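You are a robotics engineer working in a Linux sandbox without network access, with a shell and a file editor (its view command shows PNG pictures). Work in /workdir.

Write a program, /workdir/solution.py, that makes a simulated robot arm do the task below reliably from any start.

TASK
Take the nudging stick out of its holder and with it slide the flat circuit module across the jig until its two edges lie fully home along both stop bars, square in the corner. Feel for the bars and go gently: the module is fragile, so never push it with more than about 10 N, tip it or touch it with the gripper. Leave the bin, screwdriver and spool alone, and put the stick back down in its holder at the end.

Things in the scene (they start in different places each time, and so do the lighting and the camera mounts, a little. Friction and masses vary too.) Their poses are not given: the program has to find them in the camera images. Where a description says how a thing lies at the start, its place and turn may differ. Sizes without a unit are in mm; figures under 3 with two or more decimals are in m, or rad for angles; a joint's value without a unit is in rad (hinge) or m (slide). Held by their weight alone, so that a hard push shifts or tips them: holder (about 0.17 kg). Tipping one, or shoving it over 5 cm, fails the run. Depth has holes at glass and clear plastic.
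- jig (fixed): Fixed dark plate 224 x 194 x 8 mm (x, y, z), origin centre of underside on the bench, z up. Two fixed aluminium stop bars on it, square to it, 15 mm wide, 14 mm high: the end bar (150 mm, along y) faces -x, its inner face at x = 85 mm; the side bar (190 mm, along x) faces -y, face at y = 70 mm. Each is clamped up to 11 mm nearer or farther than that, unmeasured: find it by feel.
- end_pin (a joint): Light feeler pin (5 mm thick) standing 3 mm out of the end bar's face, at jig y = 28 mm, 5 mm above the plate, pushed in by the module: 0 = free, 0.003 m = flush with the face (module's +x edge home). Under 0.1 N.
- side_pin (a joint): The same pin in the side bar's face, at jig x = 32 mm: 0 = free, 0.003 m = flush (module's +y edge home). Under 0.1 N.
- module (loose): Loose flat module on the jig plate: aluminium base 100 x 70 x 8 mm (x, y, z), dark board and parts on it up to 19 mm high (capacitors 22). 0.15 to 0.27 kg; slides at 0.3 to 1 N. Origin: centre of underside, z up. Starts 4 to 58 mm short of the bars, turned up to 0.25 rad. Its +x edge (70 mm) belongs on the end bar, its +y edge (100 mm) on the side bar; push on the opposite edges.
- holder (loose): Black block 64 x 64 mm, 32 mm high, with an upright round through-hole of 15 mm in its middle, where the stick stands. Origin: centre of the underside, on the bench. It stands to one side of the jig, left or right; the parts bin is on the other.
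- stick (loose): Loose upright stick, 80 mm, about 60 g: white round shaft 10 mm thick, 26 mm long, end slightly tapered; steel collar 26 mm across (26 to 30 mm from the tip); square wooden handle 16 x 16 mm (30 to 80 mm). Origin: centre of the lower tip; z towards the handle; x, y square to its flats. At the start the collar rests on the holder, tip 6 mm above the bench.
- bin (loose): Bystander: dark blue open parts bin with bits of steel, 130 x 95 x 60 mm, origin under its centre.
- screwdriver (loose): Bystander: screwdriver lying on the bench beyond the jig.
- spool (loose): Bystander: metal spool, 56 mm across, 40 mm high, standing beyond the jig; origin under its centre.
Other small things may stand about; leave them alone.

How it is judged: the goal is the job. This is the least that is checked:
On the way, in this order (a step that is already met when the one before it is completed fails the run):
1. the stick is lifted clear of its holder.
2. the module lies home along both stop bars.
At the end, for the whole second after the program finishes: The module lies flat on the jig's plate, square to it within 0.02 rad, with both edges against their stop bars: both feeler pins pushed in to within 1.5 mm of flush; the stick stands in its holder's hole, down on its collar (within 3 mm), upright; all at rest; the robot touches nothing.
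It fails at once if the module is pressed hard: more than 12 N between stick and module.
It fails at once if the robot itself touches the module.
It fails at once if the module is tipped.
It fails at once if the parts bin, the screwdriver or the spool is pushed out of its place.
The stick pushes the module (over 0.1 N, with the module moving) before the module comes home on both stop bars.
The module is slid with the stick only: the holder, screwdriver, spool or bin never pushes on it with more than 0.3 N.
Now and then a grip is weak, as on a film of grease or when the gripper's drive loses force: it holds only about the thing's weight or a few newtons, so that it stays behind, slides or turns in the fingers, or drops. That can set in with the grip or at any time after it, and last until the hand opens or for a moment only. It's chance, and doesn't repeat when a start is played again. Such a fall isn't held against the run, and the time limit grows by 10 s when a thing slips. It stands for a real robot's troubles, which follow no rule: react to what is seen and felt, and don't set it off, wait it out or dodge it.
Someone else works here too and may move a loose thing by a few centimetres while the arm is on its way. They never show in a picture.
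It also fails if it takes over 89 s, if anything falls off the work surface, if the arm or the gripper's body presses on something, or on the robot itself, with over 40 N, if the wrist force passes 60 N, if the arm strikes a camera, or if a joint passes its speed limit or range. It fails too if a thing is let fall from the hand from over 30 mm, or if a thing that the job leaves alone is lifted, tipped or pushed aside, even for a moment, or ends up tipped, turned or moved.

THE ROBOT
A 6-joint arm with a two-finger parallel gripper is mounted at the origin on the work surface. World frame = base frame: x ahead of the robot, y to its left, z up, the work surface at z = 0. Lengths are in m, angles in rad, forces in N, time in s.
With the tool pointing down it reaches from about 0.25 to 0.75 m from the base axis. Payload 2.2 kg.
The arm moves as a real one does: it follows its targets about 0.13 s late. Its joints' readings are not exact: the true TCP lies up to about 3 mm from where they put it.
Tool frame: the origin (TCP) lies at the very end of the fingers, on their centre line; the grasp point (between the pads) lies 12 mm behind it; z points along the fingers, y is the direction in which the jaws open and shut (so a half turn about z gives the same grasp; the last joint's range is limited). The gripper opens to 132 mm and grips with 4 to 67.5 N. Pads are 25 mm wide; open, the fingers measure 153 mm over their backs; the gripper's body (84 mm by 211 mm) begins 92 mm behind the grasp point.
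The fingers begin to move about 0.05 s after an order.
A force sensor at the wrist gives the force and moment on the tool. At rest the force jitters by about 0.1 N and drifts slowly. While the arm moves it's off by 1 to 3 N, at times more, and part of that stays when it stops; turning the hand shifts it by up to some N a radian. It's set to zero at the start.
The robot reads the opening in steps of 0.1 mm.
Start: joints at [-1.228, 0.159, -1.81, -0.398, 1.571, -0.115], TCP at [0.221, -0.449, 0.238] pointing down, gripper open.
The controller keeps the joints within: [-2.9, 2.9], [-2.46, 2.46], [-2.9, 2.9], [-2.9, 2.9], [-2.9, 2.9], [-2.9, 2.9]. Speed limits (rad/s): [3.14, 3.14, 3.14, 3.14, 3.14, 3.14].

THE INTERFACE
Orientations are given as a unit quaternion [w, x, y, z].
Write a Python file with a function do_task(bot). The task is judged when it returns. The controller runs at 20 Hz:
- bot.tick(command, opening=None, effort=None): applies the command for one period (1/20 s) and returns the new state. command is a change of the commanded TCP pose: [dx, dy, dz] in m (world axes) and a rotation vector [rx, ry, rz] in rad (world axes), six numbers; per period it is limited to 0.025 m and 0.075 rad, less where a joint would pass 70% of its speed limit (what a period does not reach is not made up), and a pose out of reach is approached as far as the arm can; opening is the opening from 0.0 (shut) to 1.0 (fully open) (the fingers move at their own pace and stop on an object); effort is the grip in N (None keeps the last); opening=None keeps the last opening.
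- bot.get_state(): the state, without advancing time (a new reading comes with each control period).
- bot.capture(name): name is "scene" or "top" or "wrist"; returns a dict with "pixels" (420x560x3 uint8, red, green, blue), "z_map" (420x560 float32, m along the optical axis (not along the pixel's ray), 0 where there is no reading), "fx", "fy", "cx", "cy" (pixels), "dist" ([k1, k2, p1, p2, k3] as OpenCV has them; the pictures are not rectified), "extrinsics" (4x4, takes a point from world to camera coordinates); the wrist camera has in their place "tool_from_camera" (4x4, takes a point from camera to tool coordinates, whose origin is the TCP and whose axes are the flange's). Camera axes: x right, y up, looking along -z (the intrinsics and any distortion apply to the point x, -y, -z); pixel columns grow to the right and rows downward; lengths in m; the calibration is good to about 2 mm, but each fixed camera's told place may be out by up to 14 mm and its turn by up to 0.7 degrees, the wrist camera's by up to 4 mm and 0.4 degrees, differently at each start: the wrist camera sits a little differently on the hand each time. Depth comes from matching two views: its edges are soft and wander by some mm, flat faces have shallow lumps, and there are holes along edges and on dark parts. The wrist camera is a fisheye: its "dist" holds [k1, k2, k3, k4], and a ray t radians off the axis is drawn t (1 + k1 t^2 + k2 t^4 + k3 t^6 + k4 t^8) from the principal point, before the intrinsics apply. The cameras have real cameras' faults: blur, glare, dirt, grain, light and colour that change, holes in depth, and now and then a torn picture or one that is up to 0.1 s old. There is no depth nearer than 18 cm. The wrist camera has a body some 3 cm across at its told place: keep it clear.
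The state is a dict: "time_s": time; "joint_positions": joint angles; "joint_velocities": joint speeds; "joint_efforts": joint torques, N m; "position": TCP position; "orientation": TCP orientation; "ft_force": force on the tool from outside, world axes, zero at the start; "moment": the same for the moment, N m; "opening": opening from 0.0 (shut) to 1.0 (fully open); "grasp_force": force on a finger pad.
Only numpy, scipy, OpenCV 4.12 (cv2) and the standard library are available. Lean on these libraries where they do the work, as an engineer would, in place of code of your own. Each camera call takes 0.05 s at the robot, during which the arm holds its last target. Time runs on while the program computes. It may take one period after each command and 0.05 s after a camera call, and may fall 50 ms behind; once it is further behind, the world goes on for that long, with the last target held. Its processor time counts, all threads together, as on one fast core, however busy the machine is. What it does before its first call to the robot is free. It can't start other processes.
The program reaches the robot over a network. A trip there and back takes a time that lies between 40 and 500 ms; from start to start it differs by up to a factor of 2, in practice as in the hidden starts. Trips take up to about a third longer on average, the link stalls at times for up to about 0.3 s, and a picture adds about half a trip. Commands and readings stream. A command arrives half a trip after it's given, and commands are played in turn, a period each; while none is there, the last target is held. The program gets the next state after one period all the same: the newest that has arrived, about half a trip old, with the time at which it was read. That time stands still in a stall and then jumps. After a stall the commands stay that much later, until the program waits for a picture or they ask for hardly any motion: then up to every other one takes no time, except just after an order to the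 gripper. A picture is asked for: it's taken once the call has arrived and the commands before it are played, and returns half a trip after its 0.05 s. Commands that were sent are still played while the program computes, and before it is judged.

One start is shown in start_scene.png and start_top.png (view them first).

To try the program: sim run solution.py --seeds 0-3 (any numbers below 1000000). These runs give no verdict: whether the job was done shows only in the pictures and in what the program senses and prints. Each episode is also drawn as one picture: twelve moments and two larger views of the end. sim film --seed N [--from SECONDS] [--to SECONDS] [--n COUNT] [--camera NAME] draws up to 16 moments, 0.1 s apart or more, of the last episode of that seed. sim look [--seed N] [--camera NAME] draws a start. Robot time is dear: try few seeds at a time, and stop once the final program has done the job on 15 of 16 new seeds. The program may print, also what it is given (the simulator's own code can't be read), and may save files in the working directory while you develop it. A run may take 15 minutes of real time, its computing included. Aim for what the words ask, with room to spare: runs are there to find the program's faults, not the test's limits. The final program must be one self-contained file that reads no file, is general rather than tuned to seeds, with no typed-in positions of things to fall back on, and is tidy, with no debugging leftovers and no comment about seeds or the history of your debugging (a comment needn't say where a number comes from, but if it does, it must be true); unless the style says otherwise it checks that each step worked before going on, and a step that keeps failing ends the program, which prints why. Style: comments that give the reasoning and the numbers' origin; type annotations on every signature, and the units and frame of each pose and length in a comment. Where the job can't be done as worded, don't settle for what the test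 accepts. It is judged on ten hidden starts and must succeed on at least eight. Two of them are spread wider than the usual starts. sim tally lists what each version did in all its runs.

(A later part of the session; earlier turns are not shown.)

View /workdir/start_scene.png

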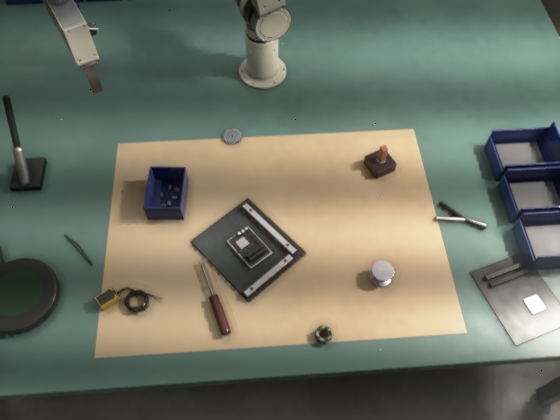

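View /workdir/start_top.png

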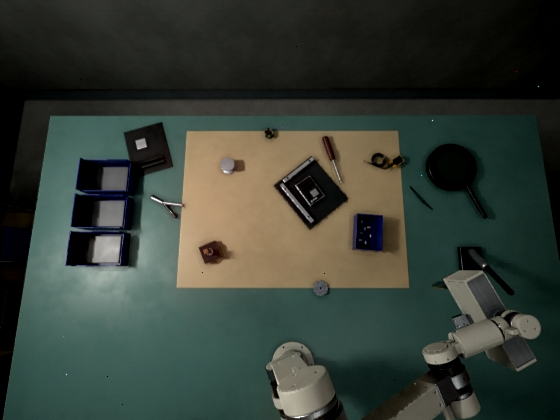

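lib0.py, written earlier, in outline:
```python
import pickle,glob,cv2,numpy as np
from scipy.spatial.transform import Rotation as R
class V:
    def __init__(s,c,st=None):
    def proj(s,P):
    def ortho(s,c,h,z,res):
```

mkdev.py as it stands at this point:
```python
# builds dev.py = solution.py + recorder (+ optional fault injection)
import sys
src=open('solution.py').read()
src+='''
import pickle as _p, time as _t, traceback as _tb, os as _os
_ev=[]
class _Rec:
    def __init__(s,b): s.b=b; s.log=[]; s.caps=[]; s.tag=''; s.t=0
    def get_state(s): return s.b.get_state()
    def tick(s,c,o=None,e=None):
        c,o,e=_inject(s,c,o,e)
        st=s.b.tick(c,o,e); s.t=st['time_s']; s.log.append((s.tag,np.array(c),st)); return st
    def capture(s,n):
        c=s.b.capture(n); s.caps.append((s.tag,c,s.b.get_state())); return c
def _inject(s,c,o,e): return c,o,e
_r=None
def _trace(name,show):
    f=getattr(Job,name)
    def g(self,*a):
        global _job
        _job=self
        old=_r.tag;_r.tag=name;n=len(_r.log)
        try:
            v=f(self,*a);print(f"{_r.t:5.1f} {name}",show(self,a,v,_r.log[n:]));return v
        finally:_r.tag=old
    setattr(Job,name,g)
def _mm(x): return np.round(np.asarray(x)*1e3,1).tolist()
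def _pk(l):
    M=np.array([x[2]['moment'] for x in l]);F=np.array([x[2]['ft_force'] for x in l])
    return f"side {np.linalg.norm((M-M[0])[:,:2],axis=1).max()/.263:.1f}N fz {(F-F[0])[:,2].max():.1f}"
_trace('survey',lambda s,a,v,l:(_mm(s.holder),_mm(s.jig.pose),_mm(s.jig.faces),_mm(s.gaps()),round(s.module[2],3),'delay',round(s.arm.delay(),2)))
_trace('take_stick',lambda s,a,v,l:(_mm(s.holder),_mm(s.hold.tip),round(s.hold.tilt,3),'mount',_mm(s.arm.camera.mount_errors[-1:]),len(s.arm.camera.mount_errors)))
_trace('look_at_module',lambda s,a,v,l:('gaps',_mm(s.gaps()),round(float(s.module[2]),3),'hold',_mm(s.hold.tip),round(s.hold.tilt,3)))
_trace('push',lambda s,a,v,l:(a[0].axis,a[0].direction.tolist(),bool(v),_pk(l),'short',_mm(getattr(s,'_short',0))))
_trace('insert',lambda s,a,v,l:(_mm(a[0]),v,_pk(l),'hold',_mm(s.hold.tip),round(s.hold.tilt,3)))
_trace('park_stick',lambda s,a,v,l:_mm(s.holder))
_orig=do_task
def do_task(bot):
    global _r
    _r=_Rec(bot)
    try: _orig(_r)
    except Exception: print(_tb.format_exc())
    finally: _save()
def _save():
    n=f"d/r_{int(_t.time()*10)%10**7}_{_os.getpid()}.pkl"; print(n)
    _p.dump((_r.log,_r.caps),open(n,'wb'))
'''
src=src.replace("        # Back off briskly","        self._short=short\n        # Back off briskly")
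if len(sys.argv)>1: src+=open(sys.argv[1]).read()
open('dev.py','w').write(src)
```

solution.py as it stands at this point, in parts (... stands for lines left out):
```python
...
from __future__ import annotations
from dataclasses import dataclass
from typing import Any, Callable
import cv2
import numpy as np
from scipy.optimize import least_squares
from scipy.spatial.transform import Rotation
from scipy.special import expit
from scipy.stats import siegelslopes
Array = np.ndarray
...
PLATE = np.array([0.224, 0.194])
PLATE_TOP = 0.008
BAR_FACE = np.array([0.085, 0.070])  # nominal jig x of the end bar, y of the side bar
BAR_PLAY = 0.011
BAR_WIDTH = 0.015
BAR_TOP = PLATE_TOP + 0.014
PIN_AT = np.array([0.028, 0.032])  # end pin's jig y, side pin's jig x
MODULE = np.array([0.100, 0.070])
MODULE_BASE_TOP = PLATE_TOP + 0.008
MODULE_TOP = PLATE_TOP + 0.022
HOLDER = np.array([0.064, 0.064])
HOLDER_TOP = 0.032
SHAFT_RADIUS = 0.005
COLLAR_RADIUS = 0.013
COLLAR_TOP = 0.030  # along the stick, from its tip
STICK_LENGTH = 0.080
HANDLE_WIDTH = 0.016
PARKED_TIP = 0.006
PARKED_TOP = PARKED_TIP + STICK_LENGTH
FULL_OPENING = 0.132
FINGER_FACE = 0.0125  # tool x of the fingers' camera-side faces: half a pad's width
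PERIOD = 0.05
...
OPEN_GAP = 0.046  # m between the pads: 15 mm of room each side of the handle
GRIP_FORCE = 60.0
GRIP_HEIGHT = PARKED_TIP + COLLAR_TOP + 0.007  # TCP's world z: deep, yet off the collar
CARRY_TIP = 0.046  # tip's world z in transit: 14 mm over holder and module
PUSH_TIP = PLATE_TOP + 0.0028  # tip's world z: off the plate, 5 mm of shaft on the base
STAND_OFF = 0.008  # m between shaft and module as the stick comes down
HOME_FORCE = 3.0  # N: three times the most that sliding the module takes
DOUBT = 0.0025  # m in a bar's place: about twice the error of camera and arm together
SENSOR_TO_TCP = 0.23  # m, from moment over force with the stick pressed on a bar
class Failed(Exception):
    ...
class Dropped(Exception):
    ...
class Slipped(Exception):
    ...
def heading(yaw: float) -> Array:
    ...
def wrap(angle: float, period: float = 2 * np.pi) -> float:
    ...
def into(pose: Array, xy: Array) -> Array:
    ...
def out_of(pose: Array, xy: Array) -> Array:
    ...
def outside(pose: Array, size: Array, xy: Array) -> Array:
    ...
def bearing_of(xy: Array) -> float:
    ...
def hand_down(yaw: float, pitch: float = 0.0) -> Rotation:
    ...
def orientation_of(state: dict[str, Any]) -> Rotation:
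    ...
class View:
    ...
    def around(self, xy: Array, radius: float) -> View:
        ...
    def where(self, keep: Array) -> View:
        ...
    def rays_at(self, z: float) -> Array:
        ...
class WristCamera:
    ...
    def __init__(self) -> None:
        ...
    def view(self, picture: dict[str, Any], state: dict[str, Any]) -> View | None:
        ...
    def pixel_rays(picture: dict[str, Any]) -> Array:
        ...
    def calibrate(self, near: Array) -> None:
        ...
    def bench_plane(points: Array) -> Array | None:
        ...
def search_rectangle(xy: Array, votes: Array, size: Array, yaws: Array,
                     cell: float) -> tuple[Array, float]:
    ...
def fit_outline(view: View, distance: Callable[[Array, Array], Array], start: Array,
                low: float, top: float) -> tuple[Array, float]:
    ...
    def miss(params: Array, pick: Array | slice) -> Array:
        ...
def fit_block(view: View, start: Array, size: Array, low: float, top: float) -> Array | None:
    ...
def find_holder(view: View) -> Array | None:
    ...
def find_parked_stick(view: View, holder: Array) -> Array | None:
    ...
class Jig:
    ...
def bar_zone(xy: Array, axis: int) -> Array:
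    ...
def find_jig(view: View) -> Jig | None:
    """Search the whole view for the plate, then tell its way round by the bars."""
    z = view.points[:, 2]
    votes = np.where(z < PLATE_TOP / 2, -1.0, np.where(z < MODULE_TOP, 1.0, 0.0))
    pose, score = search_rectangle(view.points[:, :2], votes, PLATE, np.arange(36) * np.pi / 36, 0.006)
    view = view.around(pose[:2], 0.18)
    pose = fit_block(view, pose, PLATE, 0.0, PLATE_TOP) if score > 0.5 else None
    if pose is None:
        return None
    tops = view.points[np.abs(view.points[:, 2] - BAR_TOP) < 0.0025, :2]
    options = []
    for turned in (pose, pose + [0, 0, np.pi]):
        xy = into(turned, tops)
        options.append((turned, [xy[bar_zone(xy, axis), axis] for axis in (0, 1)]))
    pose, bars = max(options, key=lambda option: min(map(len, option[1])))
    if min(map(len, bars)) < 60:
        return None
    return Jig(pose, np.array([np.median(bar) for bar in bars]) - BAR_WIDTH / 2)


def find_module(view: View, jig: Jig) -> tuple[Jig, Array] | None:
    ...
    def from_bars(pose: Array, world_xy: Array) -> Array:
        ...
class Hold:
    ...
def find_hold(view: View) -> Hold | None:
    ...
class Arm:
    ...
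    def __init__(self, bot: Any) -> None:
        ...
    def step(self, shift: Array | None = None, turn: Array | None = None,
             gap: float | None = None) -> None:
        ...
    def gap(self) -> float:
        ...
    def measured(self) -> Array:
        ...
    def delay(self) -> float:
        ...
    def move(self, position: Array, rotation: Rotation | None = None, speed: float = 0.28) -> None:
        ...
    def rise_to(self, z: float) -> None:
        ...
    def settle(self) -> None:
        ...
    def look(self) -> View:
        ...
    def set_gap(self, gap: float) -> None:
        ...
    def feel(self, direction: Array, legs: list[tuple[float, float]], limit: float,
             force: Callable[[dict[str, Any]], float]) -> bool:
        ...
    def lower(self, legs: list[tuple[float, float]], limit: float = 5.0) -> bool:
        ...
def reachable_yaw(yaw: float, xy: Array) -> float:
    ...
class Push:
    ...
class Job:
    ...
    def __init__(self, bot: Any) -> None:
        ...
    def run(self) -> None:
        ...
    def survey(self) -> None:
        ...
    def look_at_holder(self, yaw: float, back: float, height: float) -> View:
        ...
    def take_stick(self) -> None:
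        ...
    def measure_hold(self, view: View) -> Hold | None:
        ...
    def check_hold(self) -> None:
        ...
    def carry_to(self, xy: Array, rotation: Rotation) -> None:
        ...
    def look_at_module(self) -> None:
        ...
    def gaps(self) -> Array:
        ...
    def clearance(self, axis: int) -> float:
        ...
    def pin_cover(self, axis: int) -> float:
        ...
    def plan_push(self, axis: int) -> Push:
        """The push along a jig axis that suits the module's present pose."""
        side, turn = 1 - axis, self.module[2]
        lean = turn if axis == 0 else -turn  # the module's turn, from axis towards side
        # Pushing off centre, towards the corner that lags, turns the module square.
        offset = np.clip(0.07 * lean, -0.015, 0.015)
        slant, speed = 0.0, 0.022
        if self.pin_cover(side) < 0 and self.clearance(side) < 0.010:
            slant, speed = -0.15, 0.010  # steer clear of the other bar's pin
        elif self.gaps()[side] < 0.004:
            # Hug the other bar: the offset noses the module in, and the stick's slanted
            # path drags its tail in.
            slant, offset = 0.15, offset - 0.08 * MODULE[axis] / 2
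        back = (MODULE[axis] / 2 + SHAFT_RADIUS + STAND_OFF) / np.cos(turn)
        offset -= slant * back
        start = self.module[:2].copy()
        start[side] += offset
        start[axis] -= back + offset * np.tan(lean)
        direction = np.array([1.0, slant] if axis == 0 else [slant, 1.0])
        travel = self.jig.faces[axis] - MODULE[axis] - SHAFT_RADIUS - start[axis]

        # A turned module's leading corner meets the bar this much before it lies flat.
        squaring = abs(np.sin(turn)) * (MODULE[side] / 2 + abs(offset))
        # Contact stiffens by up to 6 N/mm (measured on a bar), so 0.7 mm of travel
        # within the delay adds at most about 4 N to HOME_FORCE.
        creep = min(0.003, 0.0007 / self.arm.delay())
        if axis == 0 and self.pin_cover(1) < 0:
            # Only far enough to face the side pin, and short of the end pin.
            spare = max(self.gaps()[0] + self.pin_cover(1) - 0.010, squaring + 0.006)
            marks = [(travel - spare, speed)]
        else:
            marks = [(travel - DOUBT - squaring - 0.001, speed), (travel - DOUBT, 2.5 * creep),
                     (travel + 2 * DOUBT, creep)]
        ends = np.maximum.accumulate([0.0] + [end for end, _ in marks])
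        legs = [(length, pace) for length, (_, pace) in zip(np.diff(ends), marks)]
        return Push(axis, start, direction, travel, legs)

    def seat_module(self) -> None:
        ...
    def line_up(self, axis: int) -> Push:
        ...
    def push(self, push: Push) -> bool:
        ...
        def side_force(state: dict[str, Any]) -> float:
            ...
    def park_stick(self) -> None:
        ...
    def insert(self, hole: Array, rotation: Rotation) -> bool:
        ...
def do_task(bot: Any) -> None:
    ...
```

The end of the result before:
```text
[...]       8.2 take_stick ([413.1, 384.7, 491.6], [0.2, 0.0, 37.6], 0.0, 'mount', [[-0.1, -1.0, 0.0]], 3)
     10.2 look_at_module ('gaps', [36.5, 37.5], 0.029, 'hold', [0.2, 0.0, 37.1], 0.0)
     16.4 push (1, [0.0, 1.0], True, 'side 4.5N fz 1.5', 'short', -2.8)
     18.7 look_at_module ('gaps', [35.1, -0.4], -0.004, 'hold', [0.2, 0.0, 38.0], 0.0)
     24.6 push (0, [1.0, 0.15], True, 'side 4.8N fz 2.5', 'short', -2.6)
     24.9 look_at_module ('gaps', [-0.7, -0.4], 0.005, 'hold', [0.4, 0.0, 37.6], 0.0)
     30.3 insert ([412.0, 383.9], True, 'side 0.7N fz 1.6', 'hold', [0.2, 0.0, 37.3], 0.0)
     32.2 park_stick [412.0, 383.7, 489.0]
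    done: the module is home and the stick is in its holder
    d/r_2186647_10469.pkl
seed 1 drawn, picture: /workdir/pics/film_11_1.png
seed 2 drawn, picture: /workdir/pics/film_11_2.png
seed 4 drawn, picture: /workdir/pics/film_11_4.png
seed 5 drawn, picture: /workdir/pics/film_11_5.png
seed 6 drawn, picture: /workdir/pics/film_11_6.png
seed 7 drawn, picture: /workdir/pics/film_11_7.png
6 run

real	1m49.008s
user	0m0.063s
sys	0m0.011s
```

```bash
cd /workdir; cat > t1.py <<'E'
import pickle,glob,sys,numpy as np,cv2
import solution as S
from solution import *
from lib0 import V,hv
np.set_printoptions(precision=4,suppress=True)
fo=S.fit_outline;sr=S.search_rectangle
def fo2(*a):r=fo(*a);print('   fit',r);return r
def sr2(*a):r=sr(*a);print('   search',r);return r
S.fit_outline=fo2;S.search_rectangle=sr2
rows=[]
for f in ('d/r_2186270_10444.pkl','d/r_2186140_8407.pkl'):
    log,caps=pickle.load(open(f,'rb'));cam=WristCamera()
    for t,c,s in caps[:2]:
        v=cam.view(c,s);r=np.hypot(*v.points[:,:2].T);v=v.where((r>.2)&(r<.85)&(v.points[:,2]>-.01))
        print(f,'holder',find_holder(v));j=find_jig(v);print('jig',j)
        if j:print(find_module(v,j))
    a,H=V(c,s).ortho((.53,.05),.22,.008,.0008);rows.append(np.hstack([cv2.resize(c['pixels'][...,::-1],(733,a.shape[0])),a,hv(H,-.01,.035)]))
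cv2.imwrite('m.png',np.vstack(rows))
log,caps=pickle.load(open('d/r_2186122_8408.pkl','rb'))
for t,c,s in log:
    if 9.8<s['time_s']<16:print(t,round(s['time_s'],2),np.round(s['position']*1e3,1),np.round(s['ft_force'],1),np.round(s['moment'],2),round(s['opening']*132,1),round(s['grasp_force'],1))
E
python3 t1.py
```

View /workdir/m.png

```text
   search (array([0.4956, 0.1716, 0.    ]), 0.6508893966674805)
   fit (array([ 0.4929,  0.172 , -0.0705]), 0.9727722772277227)
d/r_2186270_10444.pkl holder [ 0.4929  0.172  -0.0705]
   search (array([ 0.5326, -0.0354,  2.9671]), 0.8362369537353516)
   fit (array([ 0.5287, -0.0319,  2.9422]), 0.8329702251270878)
jig None
   search (array([0.4926, 0.1717, 0.    ]), 0.6612794995307922)
   fit (array([ 0.4924,  0.1717, -0.0684]), 0.9778325123152709)
d/r_2186270_10444.pkl holder [ 0.4924  0.1717 -0.0684]
   search (array([ 0.5296, -0.0333,  2.9671]), 0.8683645129203796)
   fit (array([ 0.5283, -0.0321,  2.9434]), 0.8339429407461595)
jig None
   search (array([0.4126, 0.3538, 1.0472]), 0.5570645332336426)
   fit (array([0.4152, 0.3558, 1.1042]), 0.9282700421940928)
d/r_2186140_8407.pkl holder [0.4152 0.3558 1.1042]
   search (array([0.5076, 0.0988, 2.7925]), 0.8184305429458618)
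   fit (array([0.5077, 0.097 , 2.7953]), 0.7869362363919129)
jig None
   search (array([0.4147, 0.3569, 1.0472]), 0.5276911854743958)
   fit (array([0.4149, 0.3556, 1.114 ]), 0.95)
d/r_2186140_8407.pkl holder [0.4149 0.3556 1.114 ]
   search (array([0.5057, 0.0999, 2.7925]), 0.8129865527153015)
   fit (array([0.5074, 0.0969, 2.7928]), 0.8169464428457234)
jig None
 10.05 [495.   -3.9  83.6] [ 0.1 -0.2 -0.4] [ 0.01  0.01 -0.  ] 15.6 60.0
 10.1 [495.   -3.9  83.6] [-0.   0.1 -0.7] [-0.   -0.    0.01] 15.6 60.0
push 10.15 [494.9  -3.9  83.6] [ 0.1 -0.1 -0.6] [ 0.02 -0.    0.  ] 15.6 60.0
push 10.2 [495.   -3.9  83.6] [-0.  -0.1 -0.4] [-0.   -0.    0.01] 15.6 60.0
push 10.26 [495.2  -4.   83.7] [ 0.  -0.4 -0.7] [0.01 0.02 0.01] 15.6 60.0
push 10.31 [496.   -4.   84.1] [ 0.4 -0.1  0.2] [0.02 0.01 0.01] 15.6 60.0
push 10.35 [496.5  -4.1  83.4] [ 0.1 -0.1  0.2] [-0.01 -0.01  0.01] 15.6 60.0
push 10.41 [496.4  -4.1  80.7] [-0.  -0.1  0. ] [0.02 0.   0.01] 15.6 60.0
push 10.46 [495.9  -4.   77.4] [-0.  -0.1 -0.3] [-0.01  0.01 -0.01] 15.6 60.0
push 10.5 [495.5  -4.   74.6] [-0.3 -0.  -0.5] [-0.    0.02 -0.01] 15.6 60.0
push 10.55 [495.2  -4.   71.4] [ 0.2  0.1 -0.9] [0.   0.01 0.  ] 15.6 60.0
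push 10.61 [495.   -3.9  68. ] [ 0.2 -0.3 -0.9] [ 0.02  0.01 -0.01] 15.6 60.0
push 10.66 [495.   -3.9  65.2] [ 0.6  0.2 -1. ] [-0.01  0.02  0.01] 15.8 25.3
push 10.7 [494.9  -3.9  62.9] [ 0.6  0.7 -0.6] [-0.01 -0.   -0.01] 15.9 7.3
push 10.76 [494.9  -3.9  59.9] [ 0.2  0.2 -0.7] [0.02 0.02 0.01] 15.9 5.3
push 10.8 [494.9  -3.9  57.7] [-0.1 -0.2 -0.3] [-0.    0.    0.02] 15.6 60.0
push 10.85 [494.7  -3.9  55.4] [-0.1 -0.4 -0.7] [0.02 0.   0.  ] 15.6 60.0
push 10.91 [494.6  -3.9  53.2] [ 0.1 -0.5 -0.7] [ 0.02  0.01 -0.02] 15.6 60.0
push 10.96 [494.7  -3.9  51.9] [ 0.3 -0.4 -0.6] [0.02 0.01 0.01] 15.6 60.0
push 11.01 [494.8  -3.9  50.7] [ 0.2 -0.4 -0.3] [ 0.01 -0.    0.01] 15.6 60.0
push 11.05 [494.9  -3.9  49.8] [ 0.2 -0.1 -0.3] [ 0.   -0.    0.02] 15.6 60.0
push 11.11 [494.8  -3.9  48.5] [-0.2  0.  -0.4] [ 0.01 -0.   -0.  ] 15.6 60.0
push 11.16 [494.7  -3.9  47.8] [ 0.   0.1 -0.6] [ 0. -0.  0.] 15.6 60.0
push 11.2 [494.7  -3.9  47.6] [ 0.1  0.2 -0.4] [0.01 0.01 0.  ] 15.6 60.0
push 11.26 [494.8  -3.8  47.6] [ 0.2  0.1 -0.3] [ 0.02 -0.    0.  ] 15.6 60.0
push 11.3 [494.8  -3.6  47.6] [-0.   0.2 -0.3] [ 0.02  0.01 -0.  ] 15.6 60.0
push 11.35 [494.8  -3.4  47.6] [ 0.  -0.2 -0.4] [-0.01  0.01  0.01] 15.6 60.0
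push 11.4 [494.8  -2.9  47.6] [ 0.1 -0.3 -0.3] [-0.03  0.01  0.01] 15.6 60.0
push 11.45 [494.7  -2.2  47.3] [-0.2 -0.3 -0.4] [0.01 0.01 0.01] 15.6 60.0
push 11.51 [494.5  -1.2  46.7] [-0.1 -0.2 -0.6] [ 0.01  0.01 -0.01] 15.6 60.0
push 11.55 [494.8  -0.5  46.5] [-0.3 -0.8  1.1] [-0.11  0.08  0.01] 15.6 60.0
push 11.6 [495.9   0.3  46.8] [-0.1 -0.1 -0.4] [-0.01  0.    0.02] 15.6 60.0
push 11.66 [497.3   1.3  47.1] [ 0.   0.  -0.6] [0.01 0.   0.01] 15.6 60.0
push 11.71 [498.4   2.1  47.3] [ 0.2 -0.2 -0.5] [0.02 0.01 0.01] 15.6 60.0
push 11.76 [499.2   2.9  47.4] [ 0.4  0.2 -0.3] [-0.   -0.01 -0.  ] 15.6 60.0
push 11.8 [499.9   3.6  47.4] [-0.7 -0.8 -0. ] [-0.22  0.22  0.01] 15.6 60.0
push 11.86 [500.7   4.5  47.4] [-0.2 -0.9 -0.3] [-0.15  0.14 -0.  ] 15.6 60.0
push 11.91 [501.4   5.4  47.4] [-0.3 -0.5 -0.4] [-0.14  0.14  0.  ] 15.6 60.0
push 11.95 [502.    6.1  47.5] [-0.2 -0.6 -0. ] [-0.11  0.12 -0.02] 15.6 60.0
push 12.0 [502.7   6.9  47.5] [-0.2 -0.7 -0.4] [-0.11  0.11  0.  ] 15.6 60.0
push 12.05 [503.4   7.8  47.5] [-0.1 -0.7 -0.6] [-0.13  0.12  0.01] 15.6 60.0
push 12.1 [504.2   8.7  47.5] [-0.2 -0.5 -1. ] [-0.11  0.1  -0.  ] 15.6 60.0
push 12.15 [504.9   9.6  47.6] [-0.2 -0.2 -0.8] [-0.12  0.11 -0.01] 15.6 60.0
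push 12.21 [505.7  10.6  47.6] [-0.  -0.8 -0.9] [-0.11  0.1   0.  ] 15.6 60.0
push 12.25 [506.3  11.3  47.6] [-0.  -0.6 -0.9] [-0.12  0.12  0.02] 15.6 60.0
push 12.31 [507.1  12.3  47.6] [-0.1 -0.6 -0.9] [-0.11  0.12 -0.  ] 15.6 60.0
push 12.36 [507.8  13.2  47.6] [-0.3 -0.3 -0.7] [-0.11  0.13 -0.  ] 15.6 60.0
push 12.4 [508.3  13.9  47.6] [-0.3 -0.5 -0.5] [-0.12  0.11  0.01] 15.6 60.0
push 12.46 [509.1  14.9  47.6] [-0.  -0.8 -0.7] [-0.1   0.12  0.01] 15.6 60.0
push 12.51 [509.8  15.8  47.6] [-0.2 -1.  -0.7] [-0.1   0.13  0.01] 15.6 60.0
push 12.55 [510.4  16.6  47.6] [-0.3 -1.  -1. ] [-0.11  0.11  0.01] 15.6 60.0
push 12.61 [511.1  17.6  47.6] [-0.5 -1.  -1.1] [-0.1   0.1   0.01] 15.6 60.0
push 12.65 [511.7  18.3  47.7] [-0.5 -0.8 -0.6] [-0.1   0.12  0.01] 15.6 60.0
push 12.7 [512.4  19.2  47.7] [-0.4 -1.1 -0.3] [-0.12  0.11 -0.  ] 15.6 60.0
push 12.75 [513.1  20.   47.7] [-0.1 -0.5 -0.6] [-0.12  0.11  0.01] 15.6 60.0
push 12.8 [513.7  20.9  47.7] [-0.3 -0.3 -0.7] [-0.11  0.1   0.01] 15.6 60.0
push 12.86 [514.5  21.9  47.7] [-0.6 -0.4 -0.6] [-0.13  0.11 -0.  ] 15.6 60.0
push 12.91 [515.2  22.8  47.7] [-0.5 -0.5 -0.8] [-0.1   0.12  0.01] 15.6 60.0
push 12.96 [515.9  23.7  47.7] [-0.1 -0.7 -0.7] [-0.12  0.12 -0.  ] 15.6 60.0
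push 13.0 [516.4  24.4  47.7] [-0.3 -0.7 -0.8] [-0.12  0.12  0.01] 15.6 60.0
push 13.06 [517.2  25.4  47.7] [-0.2 -0.6 -0.7] [-0.11  0.12  0.01] 15.6 60.0
push 13.1 [517.7  26.1  47.7] [-0.1 -0.3 -0.6] [-0.12  0.1   0.01] 15.6 60.0
push 13.15 [518.3  26.8  47.7] [-0.1 -0.5 -0.6] [-0.09  0.11  0.01] 15.6 60.0
push 13.21 [518.7  27.3  47.7] [-0.4 -0.7 -0.8] [-0.1   0.11  0.  ] 15.6 60.0
push 13.25 [518.9  27.6  47.7] [-0.7 -0.4 -0.2] [-0.13  0.12 -0.  ] 15.6 60.0
push 13.31 [519.1  27.9  47.7] [-0.6 -0.5 -0.6] [-0.14  0.12 -0.  ] 15.6 60.0
push 13.35 [519.3  28.1  47.7] [-0.6 -0.7 -0.8] [-0.13  0.13  0.01] 15.6 60.0
push 13.41 [519.5  28.5  47.7] [-0.5 -0.7 -0.7] [-0.11  0.13  0.  ] 15.6 60.0
push 13.45 [519.7  28.7  47.7] [-0.9 -0.8 -0.5] [-0.11  0.13  0.01] 15.6 60.0
push 13.51 [520.   29.   47.7] [-0.6 -0.5 -0.4] [-0.12  0.13 -0.01] 15.6 60.0
push 13.56 [520.2  29.3  47.7] [-0.6 -0.7 -0.5] [-0.12  0.12  0.  ] 15.6 60.0
push 13.6 [520.4  29.5  47.7] [-0.8 -0.9 -0.5] [-0.13  0.12  0.01] 15.6 60.0
push 13.65 [520.6  29.8  47.7] [-0.4 -0.6 -0.4] [-0.11  0.14 -0.  ] 15.6 60.0
push 13.7 [520.9  30.1  47.7] [-0.4 -0.8 -0.7] [-0.13  0.13  0.02] 15.6 60.0
push 13.75 [521.1  30.4  47.7] [-0.3 -0.5 -0.6] [-0.11  0.11  0.01] 15.6 60.0
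push 13.81 [521.3  30.7  47.7] [-0.4 -0.5 -0.5] [-0.11  0.12  0.  ] 15.6 60.0
push 13.86 [521.4  30.8  47.7] [-0.2 -0.8 -0.8] [-0.12  0.13  0.01] 15.6 60.0
push 13.9 [521.4  30.9  47.7] [-0.1 -0.5 -0.7] [-0.12  0.14  0.02] 15.6 60.0
push 13.96 [521.5  31.   47.7] [-0.2 -0.3 -0.6] [-0.12  0.13 -0.01] 15.6 60.0
push 14.0 [521.6  31.1  47.7] [-0.3 -0.8 -0.8] [-0.12  0.12 -0.  ] 15.6 60.0
push 14.06 [521.7  31.2  47.7] [-0.3 -0.8 -0.6] [-0.13  0.14 -0.01] 15.6 60.0
push 14.1 [521.8  31.3  47.7] [-0.1 -0.7 -0.6] [-0.13  0.14  0.  ] 15.6 60.0
push 14.15 [521.8  31.4  47.7] [-0.3 -0.6 -0.7] [-0.12  0.15 -0.01] 15.6 60.0
push 14.21 [522.   31.6  47.7] [-0.4 -0.7 -0.7] [-0.13  0.15 -0.01] 15.6 60.0
push 14.25 [522.   31.7  47.7] [-0.2 -0.5 -0.7] [-0.14  0.15  0.02] 15.6 60.0
push 14.31 [522.1  31.8  47.7] [-0.1 -0.5 -0.8] [-0.12  0.14 -0.  ] 15.6 60.0
push 14.35 [522.2  31.9  47.7] [-0.4 -0.6 -0.6] [-0.13  0.14 -0.01] 15.6 60.0
push 14.4 [522.3  32.   47.7] [-0.3 -0.7 -0.7] [-0.14  0.15  0.  ] 15.6 60.0
push 14.45 [522.4  32.1  47.7] [-0.4 -0.8 -0.5] [-0.2  0.2  0. ] 15.6 60.0
push 14.51 [522.5  32.1  47.6] [-0.7 -0.9 -0.5] [-0.23  0.22  0.  ] 15.6 60.0
push 14.56 [522.5  32.2  47.6] [-0.6 -1.3 -0.5] [-0.31  0.23  0.  ] 15.6 60.0
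push 14.6 [522.6  32.2  47.7] [-0.6 -1.3 -0.3] [-0.37  0.24 -0.01] 15.6 60.0
push 14.66 [522.7  32.3  47.7] [-0.4 -1.4 -0.3] [-0.45  0.22  0.  ] 15.6 60.0
push 14.7 [522.8  32.3  47.7] [-0.5 -1.9 -0.4] [-0.51  0.21 -0.01] 15.6 60.0
push 14.76 [522.9  32.4  47.7] [-0.5 -2.  -0.6] [-0.53  0.2  -0.  ] 15.6 60.0
push 14.8 [523.   32.5  47.6] [-0.7 -2.  -0.7] [-0.54  0.19 -0.  ] 15.6 60.0
push 14.86 [523.1  32.7  47.6] [-0.7 -1.9 -0.7] [-0.53  0.21 -0.  ] 15.6 60.0
push 14.91 [523.2  32.8  47.6] [-0.7 -2.1 -0.6] [-0.55  0.2   0.  ] 15.6 60.0
push 14.95 [523.3  32.9  47.6] [-0.7 -2.2 -0.6] [-0.6   0.21 -0.01] 15.6 60.0
push 15.01 [523.3  33.   47.6] [-1.2 -3.  -0.1] [-0.81  0.36 -0.02] 15.6 60.0
push 15.05 [523.4  33.   47.6] [-1.4 -3.3  0.2] [-0.91  0.44 -0.03] 15.6 60.0
push 15.1 [523.4  33.1  47.6] [-2.2 -3.6  0.6] [-1.03  0.55 -0.01] 15.6 60.0
push 15.15 [523.4  33.1  47.6] [-2.3 -3.8  0.7] [-1.05  0.61  0.  ] 15.6 60.0
push 15.21 [523.4  33.1  47.6] [-2.  -3.8  0.6] [-1.06  0.59 -0.  ] 15.6 60.0
push 15.25 [523.4  33.1  47.6] [-1.8 -3.8  0.5] [-1.06  0.5  -0.02] 15.6 60.0
push 15.3 [522.5  33.2  47. ] [ 0.2  0.5 -0.6] [ 0.01 -0.02  0.  ] 15.6 60.0
push 15.35 [521.7  33.   46.6] [0.9 1.8 5.2] [ 0.41 -0.33  0.  ] 15.6 60.0
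push 15.41 [520.8  32.1  46.6] [1.3 0.7 3.5] [ 0.2  -0.28  0.  ] 15.6 60.0
push 15.46 [519.9  31.3  47.2] [-0.   0.1 -1.1] [ 0.    0.   -0.01] 15.6 60.0
push 15.51 [519.1  30.6  49.2] [-0.   0.5 -1.1] [-0.01 -0.03 -0.  ] 15.6 60.0
push 15.56 [517.6  30.   52.7] [-0.3 -0.1 -1.3] [-0.   -0.01 -0.02] 15.6 60.0
push 15.61 [515.8  29.7  57.3] [-0.6 -0.3 -1. ] [-0.01  0.04 -0.  ] 15.6 60.0
push 15.65 [515.   29.5  61.9] [-0.1  0.1 -1. ] [-0.01  0.06  0.01] 15.6 60.0
 15.7 [515.1  29.4  68.1] [0.  0.  0.2] [0.   0.01 0.01] 15.6 60.0
 15.75 [515.8  29.3  73.8] [-0.3  0.5  0.5] [ 0.01 -0.02 -0.01] 15.6 60.0
 15.81 [516.8  29.2  78.7] [0.  0.5 0.5] [ 0.01 -0.01  0.02] 15.6 60.0
 15.85 [517.4  29.1  80.7] [-0.   0.3  0.6] [ 0.   -0.02 -0.01] 15.6 60.0
 15.91 [517.6  29.   81.6] [ 0.3  0.6 -0.1] [ 0.01 -0.01  0.01] 15.6 60.0
 15.95 [517.4  29.   81.7] [ 0.3 -0.  -0.4] [-0.01  0.03 -0.  ] 15.6 60.0
```

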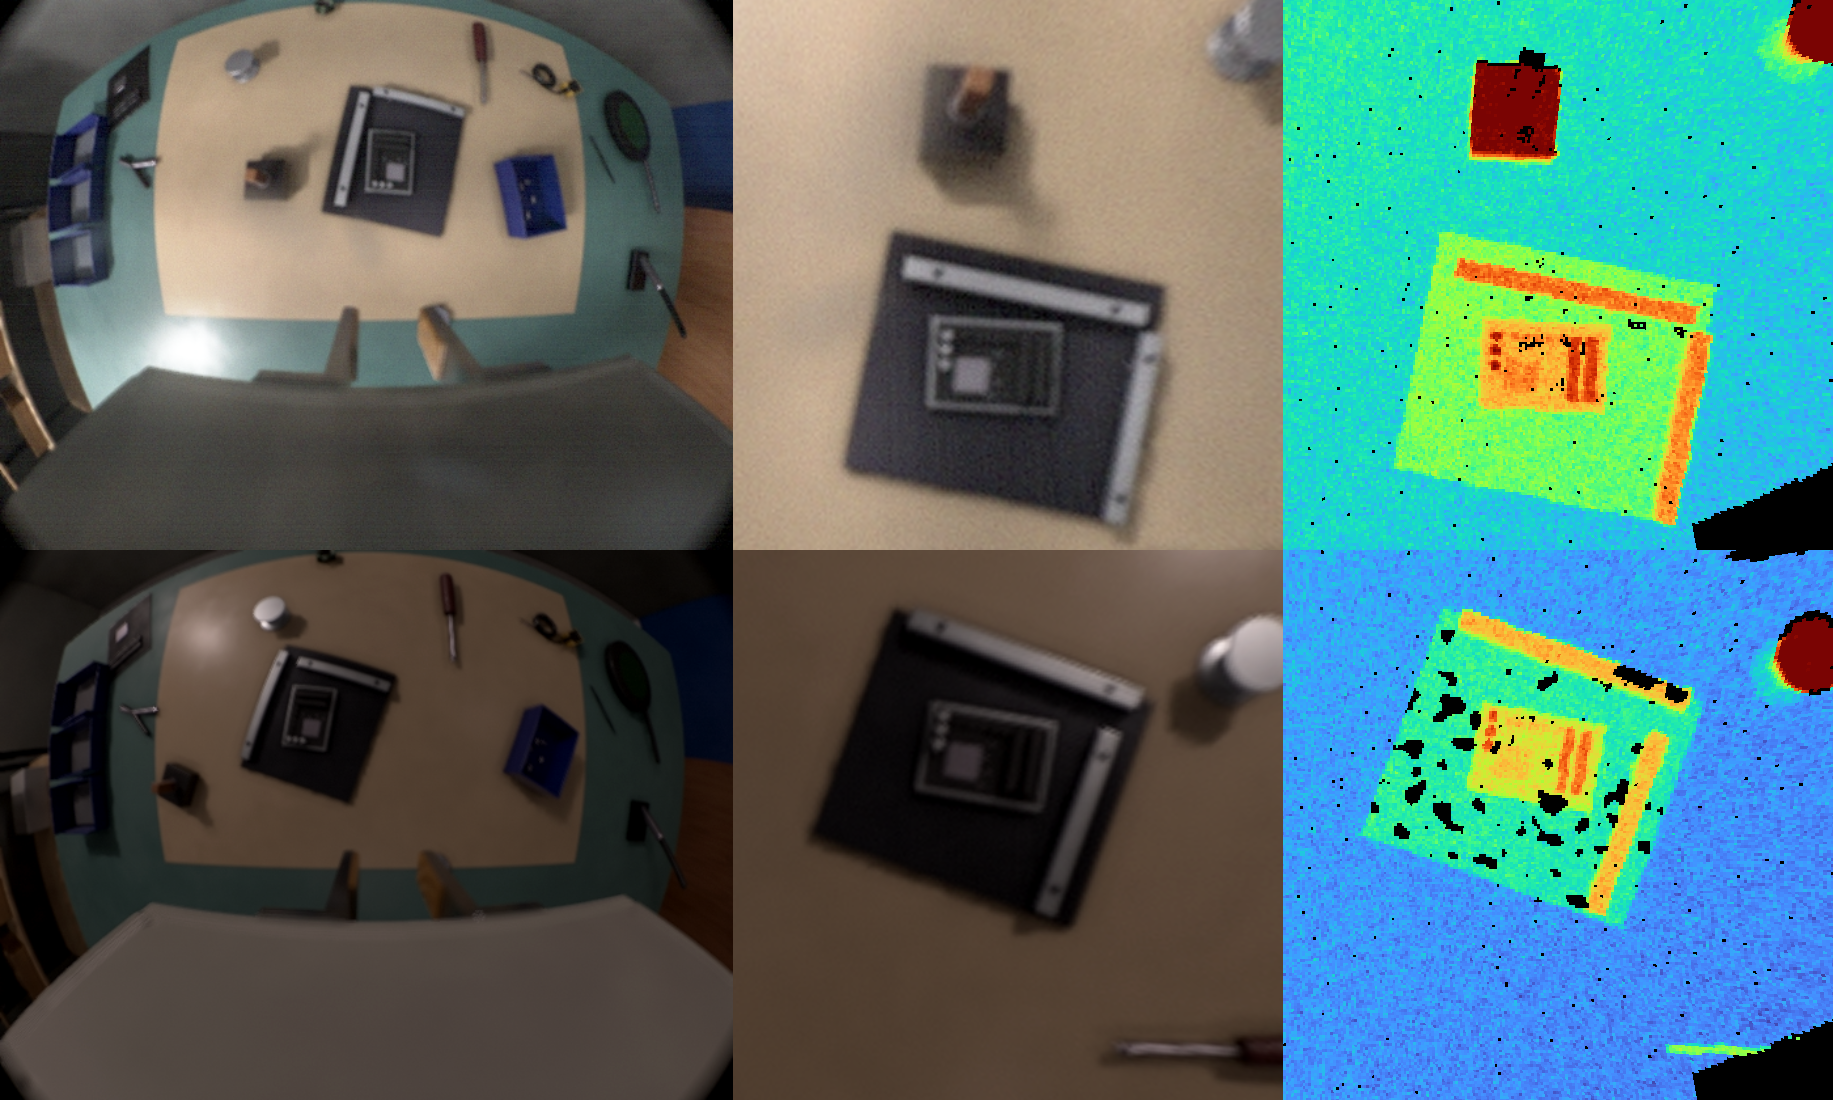

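```bash
cd /workdir; cat > ed.py <<'E'
class Ed:
    def __init__(s,f='solution.py'): s.f=f; s.s=open(f).read()
    def rep(s,a,b):
        assert s.s.count(a)==1,(s.s.count(a),a); s.s=s.s.replace(a,b)
    def between(s,a,b,new):
        i=s.s.index(a);j=s.s.index(b,i);s.s=s.s[:i]+new+s.s[j:]
    def save(s): open(s.f,'w').write(s.s)
E
python3 - <<'E'
from ed import Ed
e=Ed()
e.rep('''    pose = fit_block(view, pose, PLATE, 0.0, PLATE_TOP) if score > 0.5 else None
''','''    bare = view.where(view.points[:, 2] < PLATE_TOP + 0.004)  # a bar may overhang the outline
    pose = fit_block(bare, pose, PLATE, 0.0, PLATE_TOP) if score > 0.5 else None
''')
e.rep('''        # Pushing off centre, towards the corner that lags, turns the module square.
        offset = np.clip(0.07 * lean, -0.015, 0.015)
''','''        # Pushed off centre, the module turns by offset * travel / (about 1400 mm^2, as
        # measured). Take out most of its turn on the way and leave the rest to the bar.
        offset = np.clip(0.0011 * lean / max(self.gaps()[axis], 0.004), -0.015, 0.015)
''')
e.save()
e=Ed('mkdev.py')
e.rep('''def _save():
''','''def _save():
    w=[(round(s['time_s'],2),t,round(s['grasp_force'],1),round(s['opening']*132,1)) for t,c,s in _r.log if s['opening']*132<22 and s['grasp_force']<50]
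    if len(w)>3: print('WEAK',len(w),w[:14],w[-4:])
''')
e.save()
E
python3 mkdev.py; time sim run dev.py --seeds 5,6,8-13 | grep -v drawn
```

```text
seed 5: ran (34.21 s, 0.46 s of it while the program computed)
  peaks (forces smoothed over 0.04 s; joint_speed as a share of its limit): {'wrist_N': 4.12, 'joint_speed': 0.46}
  printed:
      2.2 survey ([415.2, 355.8, 1104.2], [508.4, 96.6, 5940.9], [74.4, 79.9], [26.5, 38.4], np.float64(0.168), 'delay', 0.21)
      8.3 take_stick ([414.6, 355.9, 1129.5], [1.0, 0.0, 37.2], 0.0, 'mount', [[3.1, 1.3, 0.0]], 3)
     10.9 look_at_module ('gaps', [26.9, 38.7], 0.172, 'hold', [0.8, 0.0, 37.1], 0.0)
     17.7 push (1, [0.0, 1.0], True, 'side 4.2N fz 1.3', 'short', -2.5)
     20.0 look_at_module ('gaps', [22.8, -0.3], -0.005, 'hold', [0.8, 0.0, 37.9], 0.0)
     25.2 push (0, [1.0, 0.15], True, 'side 3.9N fz 2.1', 'short', -2.5)
     25.6 look_at_module ('gaps', [-0.5, -0.7], -0.009, 'hold', [-2.1, 0.0, 37.4], -0.05)
     30.9 insert ([414.1, 355.8], True, 'side 0.4N fz 0.9', 'hold', [-2.4, 0.0, 37.4], -0.056)
     32.6 park_stick [414.0, 355.3, 1127.7]
    done: the module is home and the stick is in its holder
    WEAK 457 [(7.27, 'take_stick', 0.0, 17.6), (7.47, 'take_stick', 45.0, 15.7), (7.52, 'take_stick', 19.4, 15.8), (7.57, 'take_stick', 17.6, 15.8), (7.62, 'take_stick', 17.4, 15.8), (7.66, 'take_stick', 17.4, 15.8), (7.72, 'take_stick', 17.4, 15.8), (7.77, 'take_stick', 17.4, 15.8), (7.82, 'take_stick', 17.4, 15.8), (7.87, 'take_stick', 17.4, 15.8), (7.92, 'take_stick', 17.4, 15.8), (7.97, 'take_stick', 17.4, 15.8), (8.02, 'take_stick', 17.4, 15.8), (8.07, 'take_stick', 17.4, 15.8)] [(30.85, 'insert', 17.4, 15.8), (30.9, 'park_stick', 17.4, 15.8), (30.95, 'park_stick', 17.4, 15.8), (31.0, 'park_stick', 0.0, 20.4)]
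    d/r_2187689_15311.pkl
seed 6: ran (40.31 s, 0.44 s of it while the program computed)
  peaks (forces smoothed over 0.04 s; joint_speed as a share of its limit): {'wrist_N': 4.36, 'joint_speed': 0.5}
  printed:
      2.3 survey ([492.9, 172.0, -70.5], [528.8, -31.7, 6081.5], [94.5, 61.1], [57.5, 18.7], np.float64(0.142), 'delay', 0.28)
      8.3 take_stick ([493.6, 171.8, -69.6], [0.9, 0.0, 37.3], 0.0, 'mount', [[0.1, 1.2, 0.0]], 3)
     10.9 look_at_module ('gaps', [57.4, 19.0], 0.145, 'hold', [0.9, 0.0, 37.4], 0.0)
     14.5 push (0, [1.0, 0.0], False, 'side 0.8N fz 1.4', 'short', 40.5)
     16.8 look_at_module ('gaps', [40.3, 19.8], 0.126, 'hold', [0.7, 0.0, 37.6], 0.0)
     22.8 push (1, [0.0, 1.0], True, 'side 4.3N fz 0.6', 'short', -2.6)
     25.2 look_at_module ('gaps', [38.7, -0.9], -0.002, 'hold', [0.7, 0.0, 37.8], 0.0)
     31.1 push (0, [1.0, 0.15], True, 'side 4.6N fz 1.1', 'short', -2.0)
     31.5 look_at_module ('gaps', [-0.2, -0.8], -0.006, 'hold', [1.0, 0.0, 37.7], 0.0)
     37.0 insert ([492.4, 171.8], True, 'side 0.8N fz 0.5', 'hold', [0.7, 0.0, 37.8], 0.0)
     38.7 park_stick [492.3, 171.2, -68.6]
    done: the module is home and the stick is in its holder
    WEAK 519 [(10.32, '', 45.9, 15.7), (10.37, '', 26.5, 15.8), (10.42, '', 24.8, 15.8), (10.47, 'look_at_module', 24.6, 15.8), (10.52, 'look_at_module', 24.6, 15.8), (10.57, 'look_at_module', 24.6, 15.8), (10.61, 'look_at_module', 24.6, 15.8), (10.67, 'look_at_module', 24.6, 15.8), (10.72, 'look_at_module', 24.6, 15.8), (10.77, 'look_at_module', 24.6, 15.8), (10.82, 'look_at_module', 24.6, 15.8), (10.86, 'look_at_module', 24.6, 15.8), (10.92, 'look_at_module', 24.6, 15.8), (11.18, '', 24.6, 15.8)] [(36.99, 'insert', 24.6, 15.8), (37.04, 'park_stick', 24.6, 15.8), (37.09, 'park_stick', 24.6, 15.8), (37.14, 'park_stick', 0.0, 17.8)]
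    d/r_2187791_15314.pkl
seed 8: ran (37.96 s, 0.51 s of it while the program computed)
  peaks (forces smoothed over 0.04 s; joint_speed as a share of its limit): {'wrist_N': 5.01, 'joint_speed': 0.41}
  printed:
      2.5 survey ([512.9, -177.3, 139.6], [502.0, 40.3, 456.5], [91.1, 68.3], [50.0, 42.2], np.float64(-0.042), 'delay', 0.35)
      9.0 take_stick ([515.8, -178.0, 140.3], [0.6, 0.0, 37.7], 0.0, 'mount', [[-0.6, -1.1, 0.0]], 3)
     10.4 look_at_module ('gaps', [50.6, 42.4], -0.031, 'hold', [0.6, 0.0, 38.1], 0.0)
     17.4 push (1, [0.0, 1.0], True, 'side 4.1N fz 1.4', 'short', -2.9)
     19.8 look_at_module ('gaps', [49.6, -0.6], 0.002, 'hold', [0.6, 0.0, 37.9], 0.0)
     26.6 push (0, [1.0, 0.15], True, 'side 5.1N fz 1.5', 'short', -2.7)
     27.1 look_at_module ('gaps', [-0.9, -0.8], -0.001, 'hold', [0.6, 0.0, 38.3], 0.0)
     34.4 insert ([514.7, -177.4], True, 'side 0.5N fz 0.8', 'hold', [0.6, 0.0, 38.3], 0.0)
     36.3 park_stick [514.7, -177.5, 138.1]
    done: the module is home and the stick is in its holder
    d/r_2187768_15313.pkl
seed 9: ran (43.48 s, 0.43 s of it while the program computed)
  peaks (forces smoothed over 0.04 s; joint_speed as a share of its limit): {'wrist_N': 4.84, 'joint_speed': 0.39}
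  printed:
      2.2 survey ([388.1, -246.8, 248.9], [452.6, 87.0, 443.8], [89.0, 68.0], [51.5, 28.8], np.float64(0.143), 'delay', 0.27)
      8.3 take_stick ([388.9, -246.8, 242.0], [-0.2, 0.0, 37.1], 0.0, 'mount', [[0.3, 1.6, 0.0]], 3)
     12.5 look_at_module ('gaps', [51.4, 28.9], 0.149, 'hold', [-0.1, 0.0, 37.1], 0.0)
     16.0 push (0, [1.0, 0.0], False, 'side 0.6N fz 0.6', 'short', 34.7)
     18.4 look_at_module ('gaps', [33.8, 30.4], 0.121, 'hold', [-0.2, 0.0, 37.2], 0.0)
     24.6 push (1, [0.0, 1.0], True, 'side 4.5N fz 1.4', 'short', -2.1)
     27.0 look_at_module ('gaps', [30.7, -0.5], -0.0, 'hold', [-0.1, 0.0, 37.0], 0.0)
     32.3 push (0, [1.0, 0.15], True, 'side 4.9N fz 1.7', 'short', -1.8)
     32.8 look_at_module ('gaps', [-0.4, -0.2], 0.003, 'hold', [-0.1, 0.0, 37.1], 0.0)
     40.0 insert ([387.6, -245.7], True, 'side 0.4N fz 1.0', 'hold', [-0.1, 0.0, 37.5], 0.0)
     41.9 park_stick [387.4, -245.8, 241.9]
    done: the module is home and the stick is in its holder
    d/r_2187824_15312.pkl
seed 10: ran (36.16 s, 0.53 s of it while the program computed)
  peaks (forces smoothed over 0.04 s; joint_speed as a share of its limit): {'wrist_N': 4.76, 'joint_speed': 0.42}
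  printed:
      2.3 survey ([489.4, 359.7, 401.0], [472.6, -32.8, 5720.7], [84.8, 79.3], [33.3, 41.6], np.float64(0.218), 'delay', 0.24)
      8.5 take_stick ([490.2, 358.3, 406.4], [1.0, 0.0, 37.5], 0.0, 'mount', [[-2.1, -2.3, 0.0]], 3)
     10.5 look_at_module ('gaps', [33.4, 42.3], 0.214, 'hold', [0.9, 0.0, 37.5], 0.0)
     18.1 push (1, [0.0, 1.0], True, 'side 4.9N fz 1.2', 'short', -2.3)
     20.5 look_at_module ('gaps', [28.3, -0.6], -0.002, 'hold', [1.0, 0.0, 37.1], 0.0)
     26.2 push (0, [1.0, 0.15], True, 'side 4.4N fz 1.2', 'short', -2.4)
     26.6 look_at_module ('gaps', [-0.7, -0.4], -0.001, 'hold', [1.0, 0.0, 37.1], 0.0)
     32.4 insert ([489.3, 357.9], True, 'side 0.5N fz 0.8', 'hold', [0.9, 0.0, 37.2], 0.0)
     34.5 park_stick [489.3, 357.7, 407.5]
    done: the module is home and the stick is in its holder
    d/r_2188189_17028.pkl
seed 11: ran (42.15 s, 0.51 s of it while the program computed)
  peaks (forces smoothed over 0.04 s; joint_speed as a share of its limit): {'wrist_N': 4.39, 'joint_speed': 0.37}
  printed:
      2.2 survey ([438.7, 382.7, 45.7], [485.3, -116.4, 5531.5], [76.1, 72.3], [23.3, 44.1], np.float64(0.133), 'delay', 0.24)
      8.3 take_stick ([438.7, 382.2, 45.5], [0.5, 0.0, 37.2], 0.0, 'mount', [[-3.0, 1.4, 0.0]], 3)
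     10.9 look_at_module ('gaps', [23.3, 44.5], 0.148, 'hold', [0.4, 0.0, 37.0], 0.0)
     17.8 push (1, [0.0, 1.0], True, 'side 4.4N fz 0.8', 'short', -2.2)
     20.2 look_at_module ('gaps', [19.1, -0.4], 0.002, 'hold', [0.4, 0.0, 37.1], 0.0)
     25.0 push (0, [1.0, 0.15], True, 'side 4.5N fz 1.3', 'short', -1.9)
     25.4 look_at_module ('gaps', [-0.5, -0.4], -0.014, 'hold', [0.4, 0.0, 37.0], 0.0)
     27.9 look_at_module ('gaps', [-0.6, 0.2], 0.003, 'hold', [0.5, 0.0, 37.1], 0.0)
     32.1 push (1, [0.15, 1.0], True, 'side 4.5N fz 1.1', 'short', -2.6)
     32.5 look_at_module ('gaps', [-0.9, 0.3], 0.001, 'hold', [0.5, 0.0, 37.2], 0.0)
     38.6 insert ([437.9, 381.6], True, 'side 0.4N fz 1.4', 'hold', [0.7, 0.0, 37.0], 0.0)
     40.6 park_stick [437.6, 381.3, 47.4]
    done: the module is home and the stick is in its holder
    d/r_2188352_17356.pkl
seed 12: ran (48.15 s, 0.45 s of it while the program computed)
  peaks (forces smoothed over 0.04 s; joint_speed as a share of its limit): {'wrist_N': 4.45, 'joint_speed': 0.38}
  printed:
      2.2 survey ([389.7, 219.1, 1250.3], [629.7, 91.2, 5768.8], [80.8, 76.4], [41.0, 49.7], np.float64(-0.021), 'delay', 0.24)
      8.4 take_stick ([389.5, 218.4, 1261.1], [0.4, 0.0, 37.3], 0.0, 'mount', [[1.1, -0.2, 0.0]], 3)
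     10.9 look_at_module ('gaps', [41.3, 50.2], -0.018, 'hold', [0.5, 0.0, 37.6], 0.0)
     17.1 push (1, [0.0, 1.0], True, 'side 4.3N fz 1.9', 'short', -1.6)
     19.5 look_at_module ('gaps', [42.3, -0.1], -0.002, 'hold', [0.6, 0.0, 37.8], 0.0)
     20.3 look_at_module ('gaps', [42.4, -0.2], -0.006, 'hold', [0.6, 0.0, 37.2], 0.0)
     24.4 push (0, [1.0, -0.15], False, 'side 0.7N fz 0.6', 'short', 31.6)
     26.8 look_at_module ('gaps', [31.5, 3.0], -0.026, 'hold', [0.5, 0.0, 37.5], 0.0)
     31.0 push (1, [0.0, 1.0], True, 'side 4.3N fz 1.3', 'short', -1.5)
     33.5 look_at_module ('gaps', [31.9, -0.0], -0.004, 'hold', [0.5, 0.0, 37.6], 0.0)
     38.9 push (0, [1.0, 0.15], True, 'side 4.6N fz 1.8', 'short', -2.1)
     39.3 look_at_module ('gaps', [-0.0, -0.1], 0.006, 'hold', [0.6, 0.0, 37.4], 0.0)
     44.7 insert ([388.2, 218.2], True, 'side 0.7N fz 1.1', 'hold', [0.5, 0.0, 37.8], 0.0)
     46.6 park_stick [388.3, 218.0, 1252.9]
    done: the module is home and the stick is in its holder
    d/r_2188464_17414.pkl
seed 13: ran (42.86 s, 0.43 s of it while the program computed)
  peaks (forces smoothed over 0.04 s; joint_speed as a share of its limit): {'wrist_N': 4.98, 'joint_speed': 0.39}
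  printed:
      2.2 survey ([453.1, -286.1, -12.7], [548.3, -60.9, 5896.4], [74.5, 79.2], [35.4, 48.4], np.float64(-0.035), 'delay', 0.22)
      8.6 take_stick ([454.6, -287.1, -5.8], [-0.1, 0.0, 38.0], 0.0, 'mount', [[0.5, 2.3, 0.0]], 3)
     11.9 look_at_module ('gaps', [35.3, 48.7], -0.045, 'hold', [-0.1, 0.0, 38.3], 0.0)
     15.3 push (0, [1.0, 0.0], False, 'side 1.1N fz 1.4', 'short', 23.9)
     17.6 look_at_module ('gaps', [25.2, 49.5], -0.023, 'hold', [-0.1, 0.0, 37.8], 0.0)
     24.6 push (1, [0.0, 1.0], True, 'side 5.3N fz 1.2', 'short', -2.3)
     27.1 look_at_module ('gaps', [24.5, -0.6], -0.002, 'hold', [-0.0, 0.0, 38.0], 0.0)
     32.4 push (0, [1.0, 0.15], True, 'side 4.9N fz 1.3', 'short', -2.8)
     32.8 look_at_module ('gaps', [-0.9, -0.4], 0.001, 'hold', [-0.2, 0.0, 38.1], 0.0)
     39.2 insert ([453.3, -285.9], True, 'side 0.4N fz 0.4', 'hold', [-0.2, 0.0, 37.9], 0.0)
     41.2 park_stick [453.2, -285.9, -5.0]
    done: the module is home and the stick is in its holder
    d/r_2188414_17526.pkl
8 run

real	2m12.884s
user	0m0.052s
sys	0m0.022s
```

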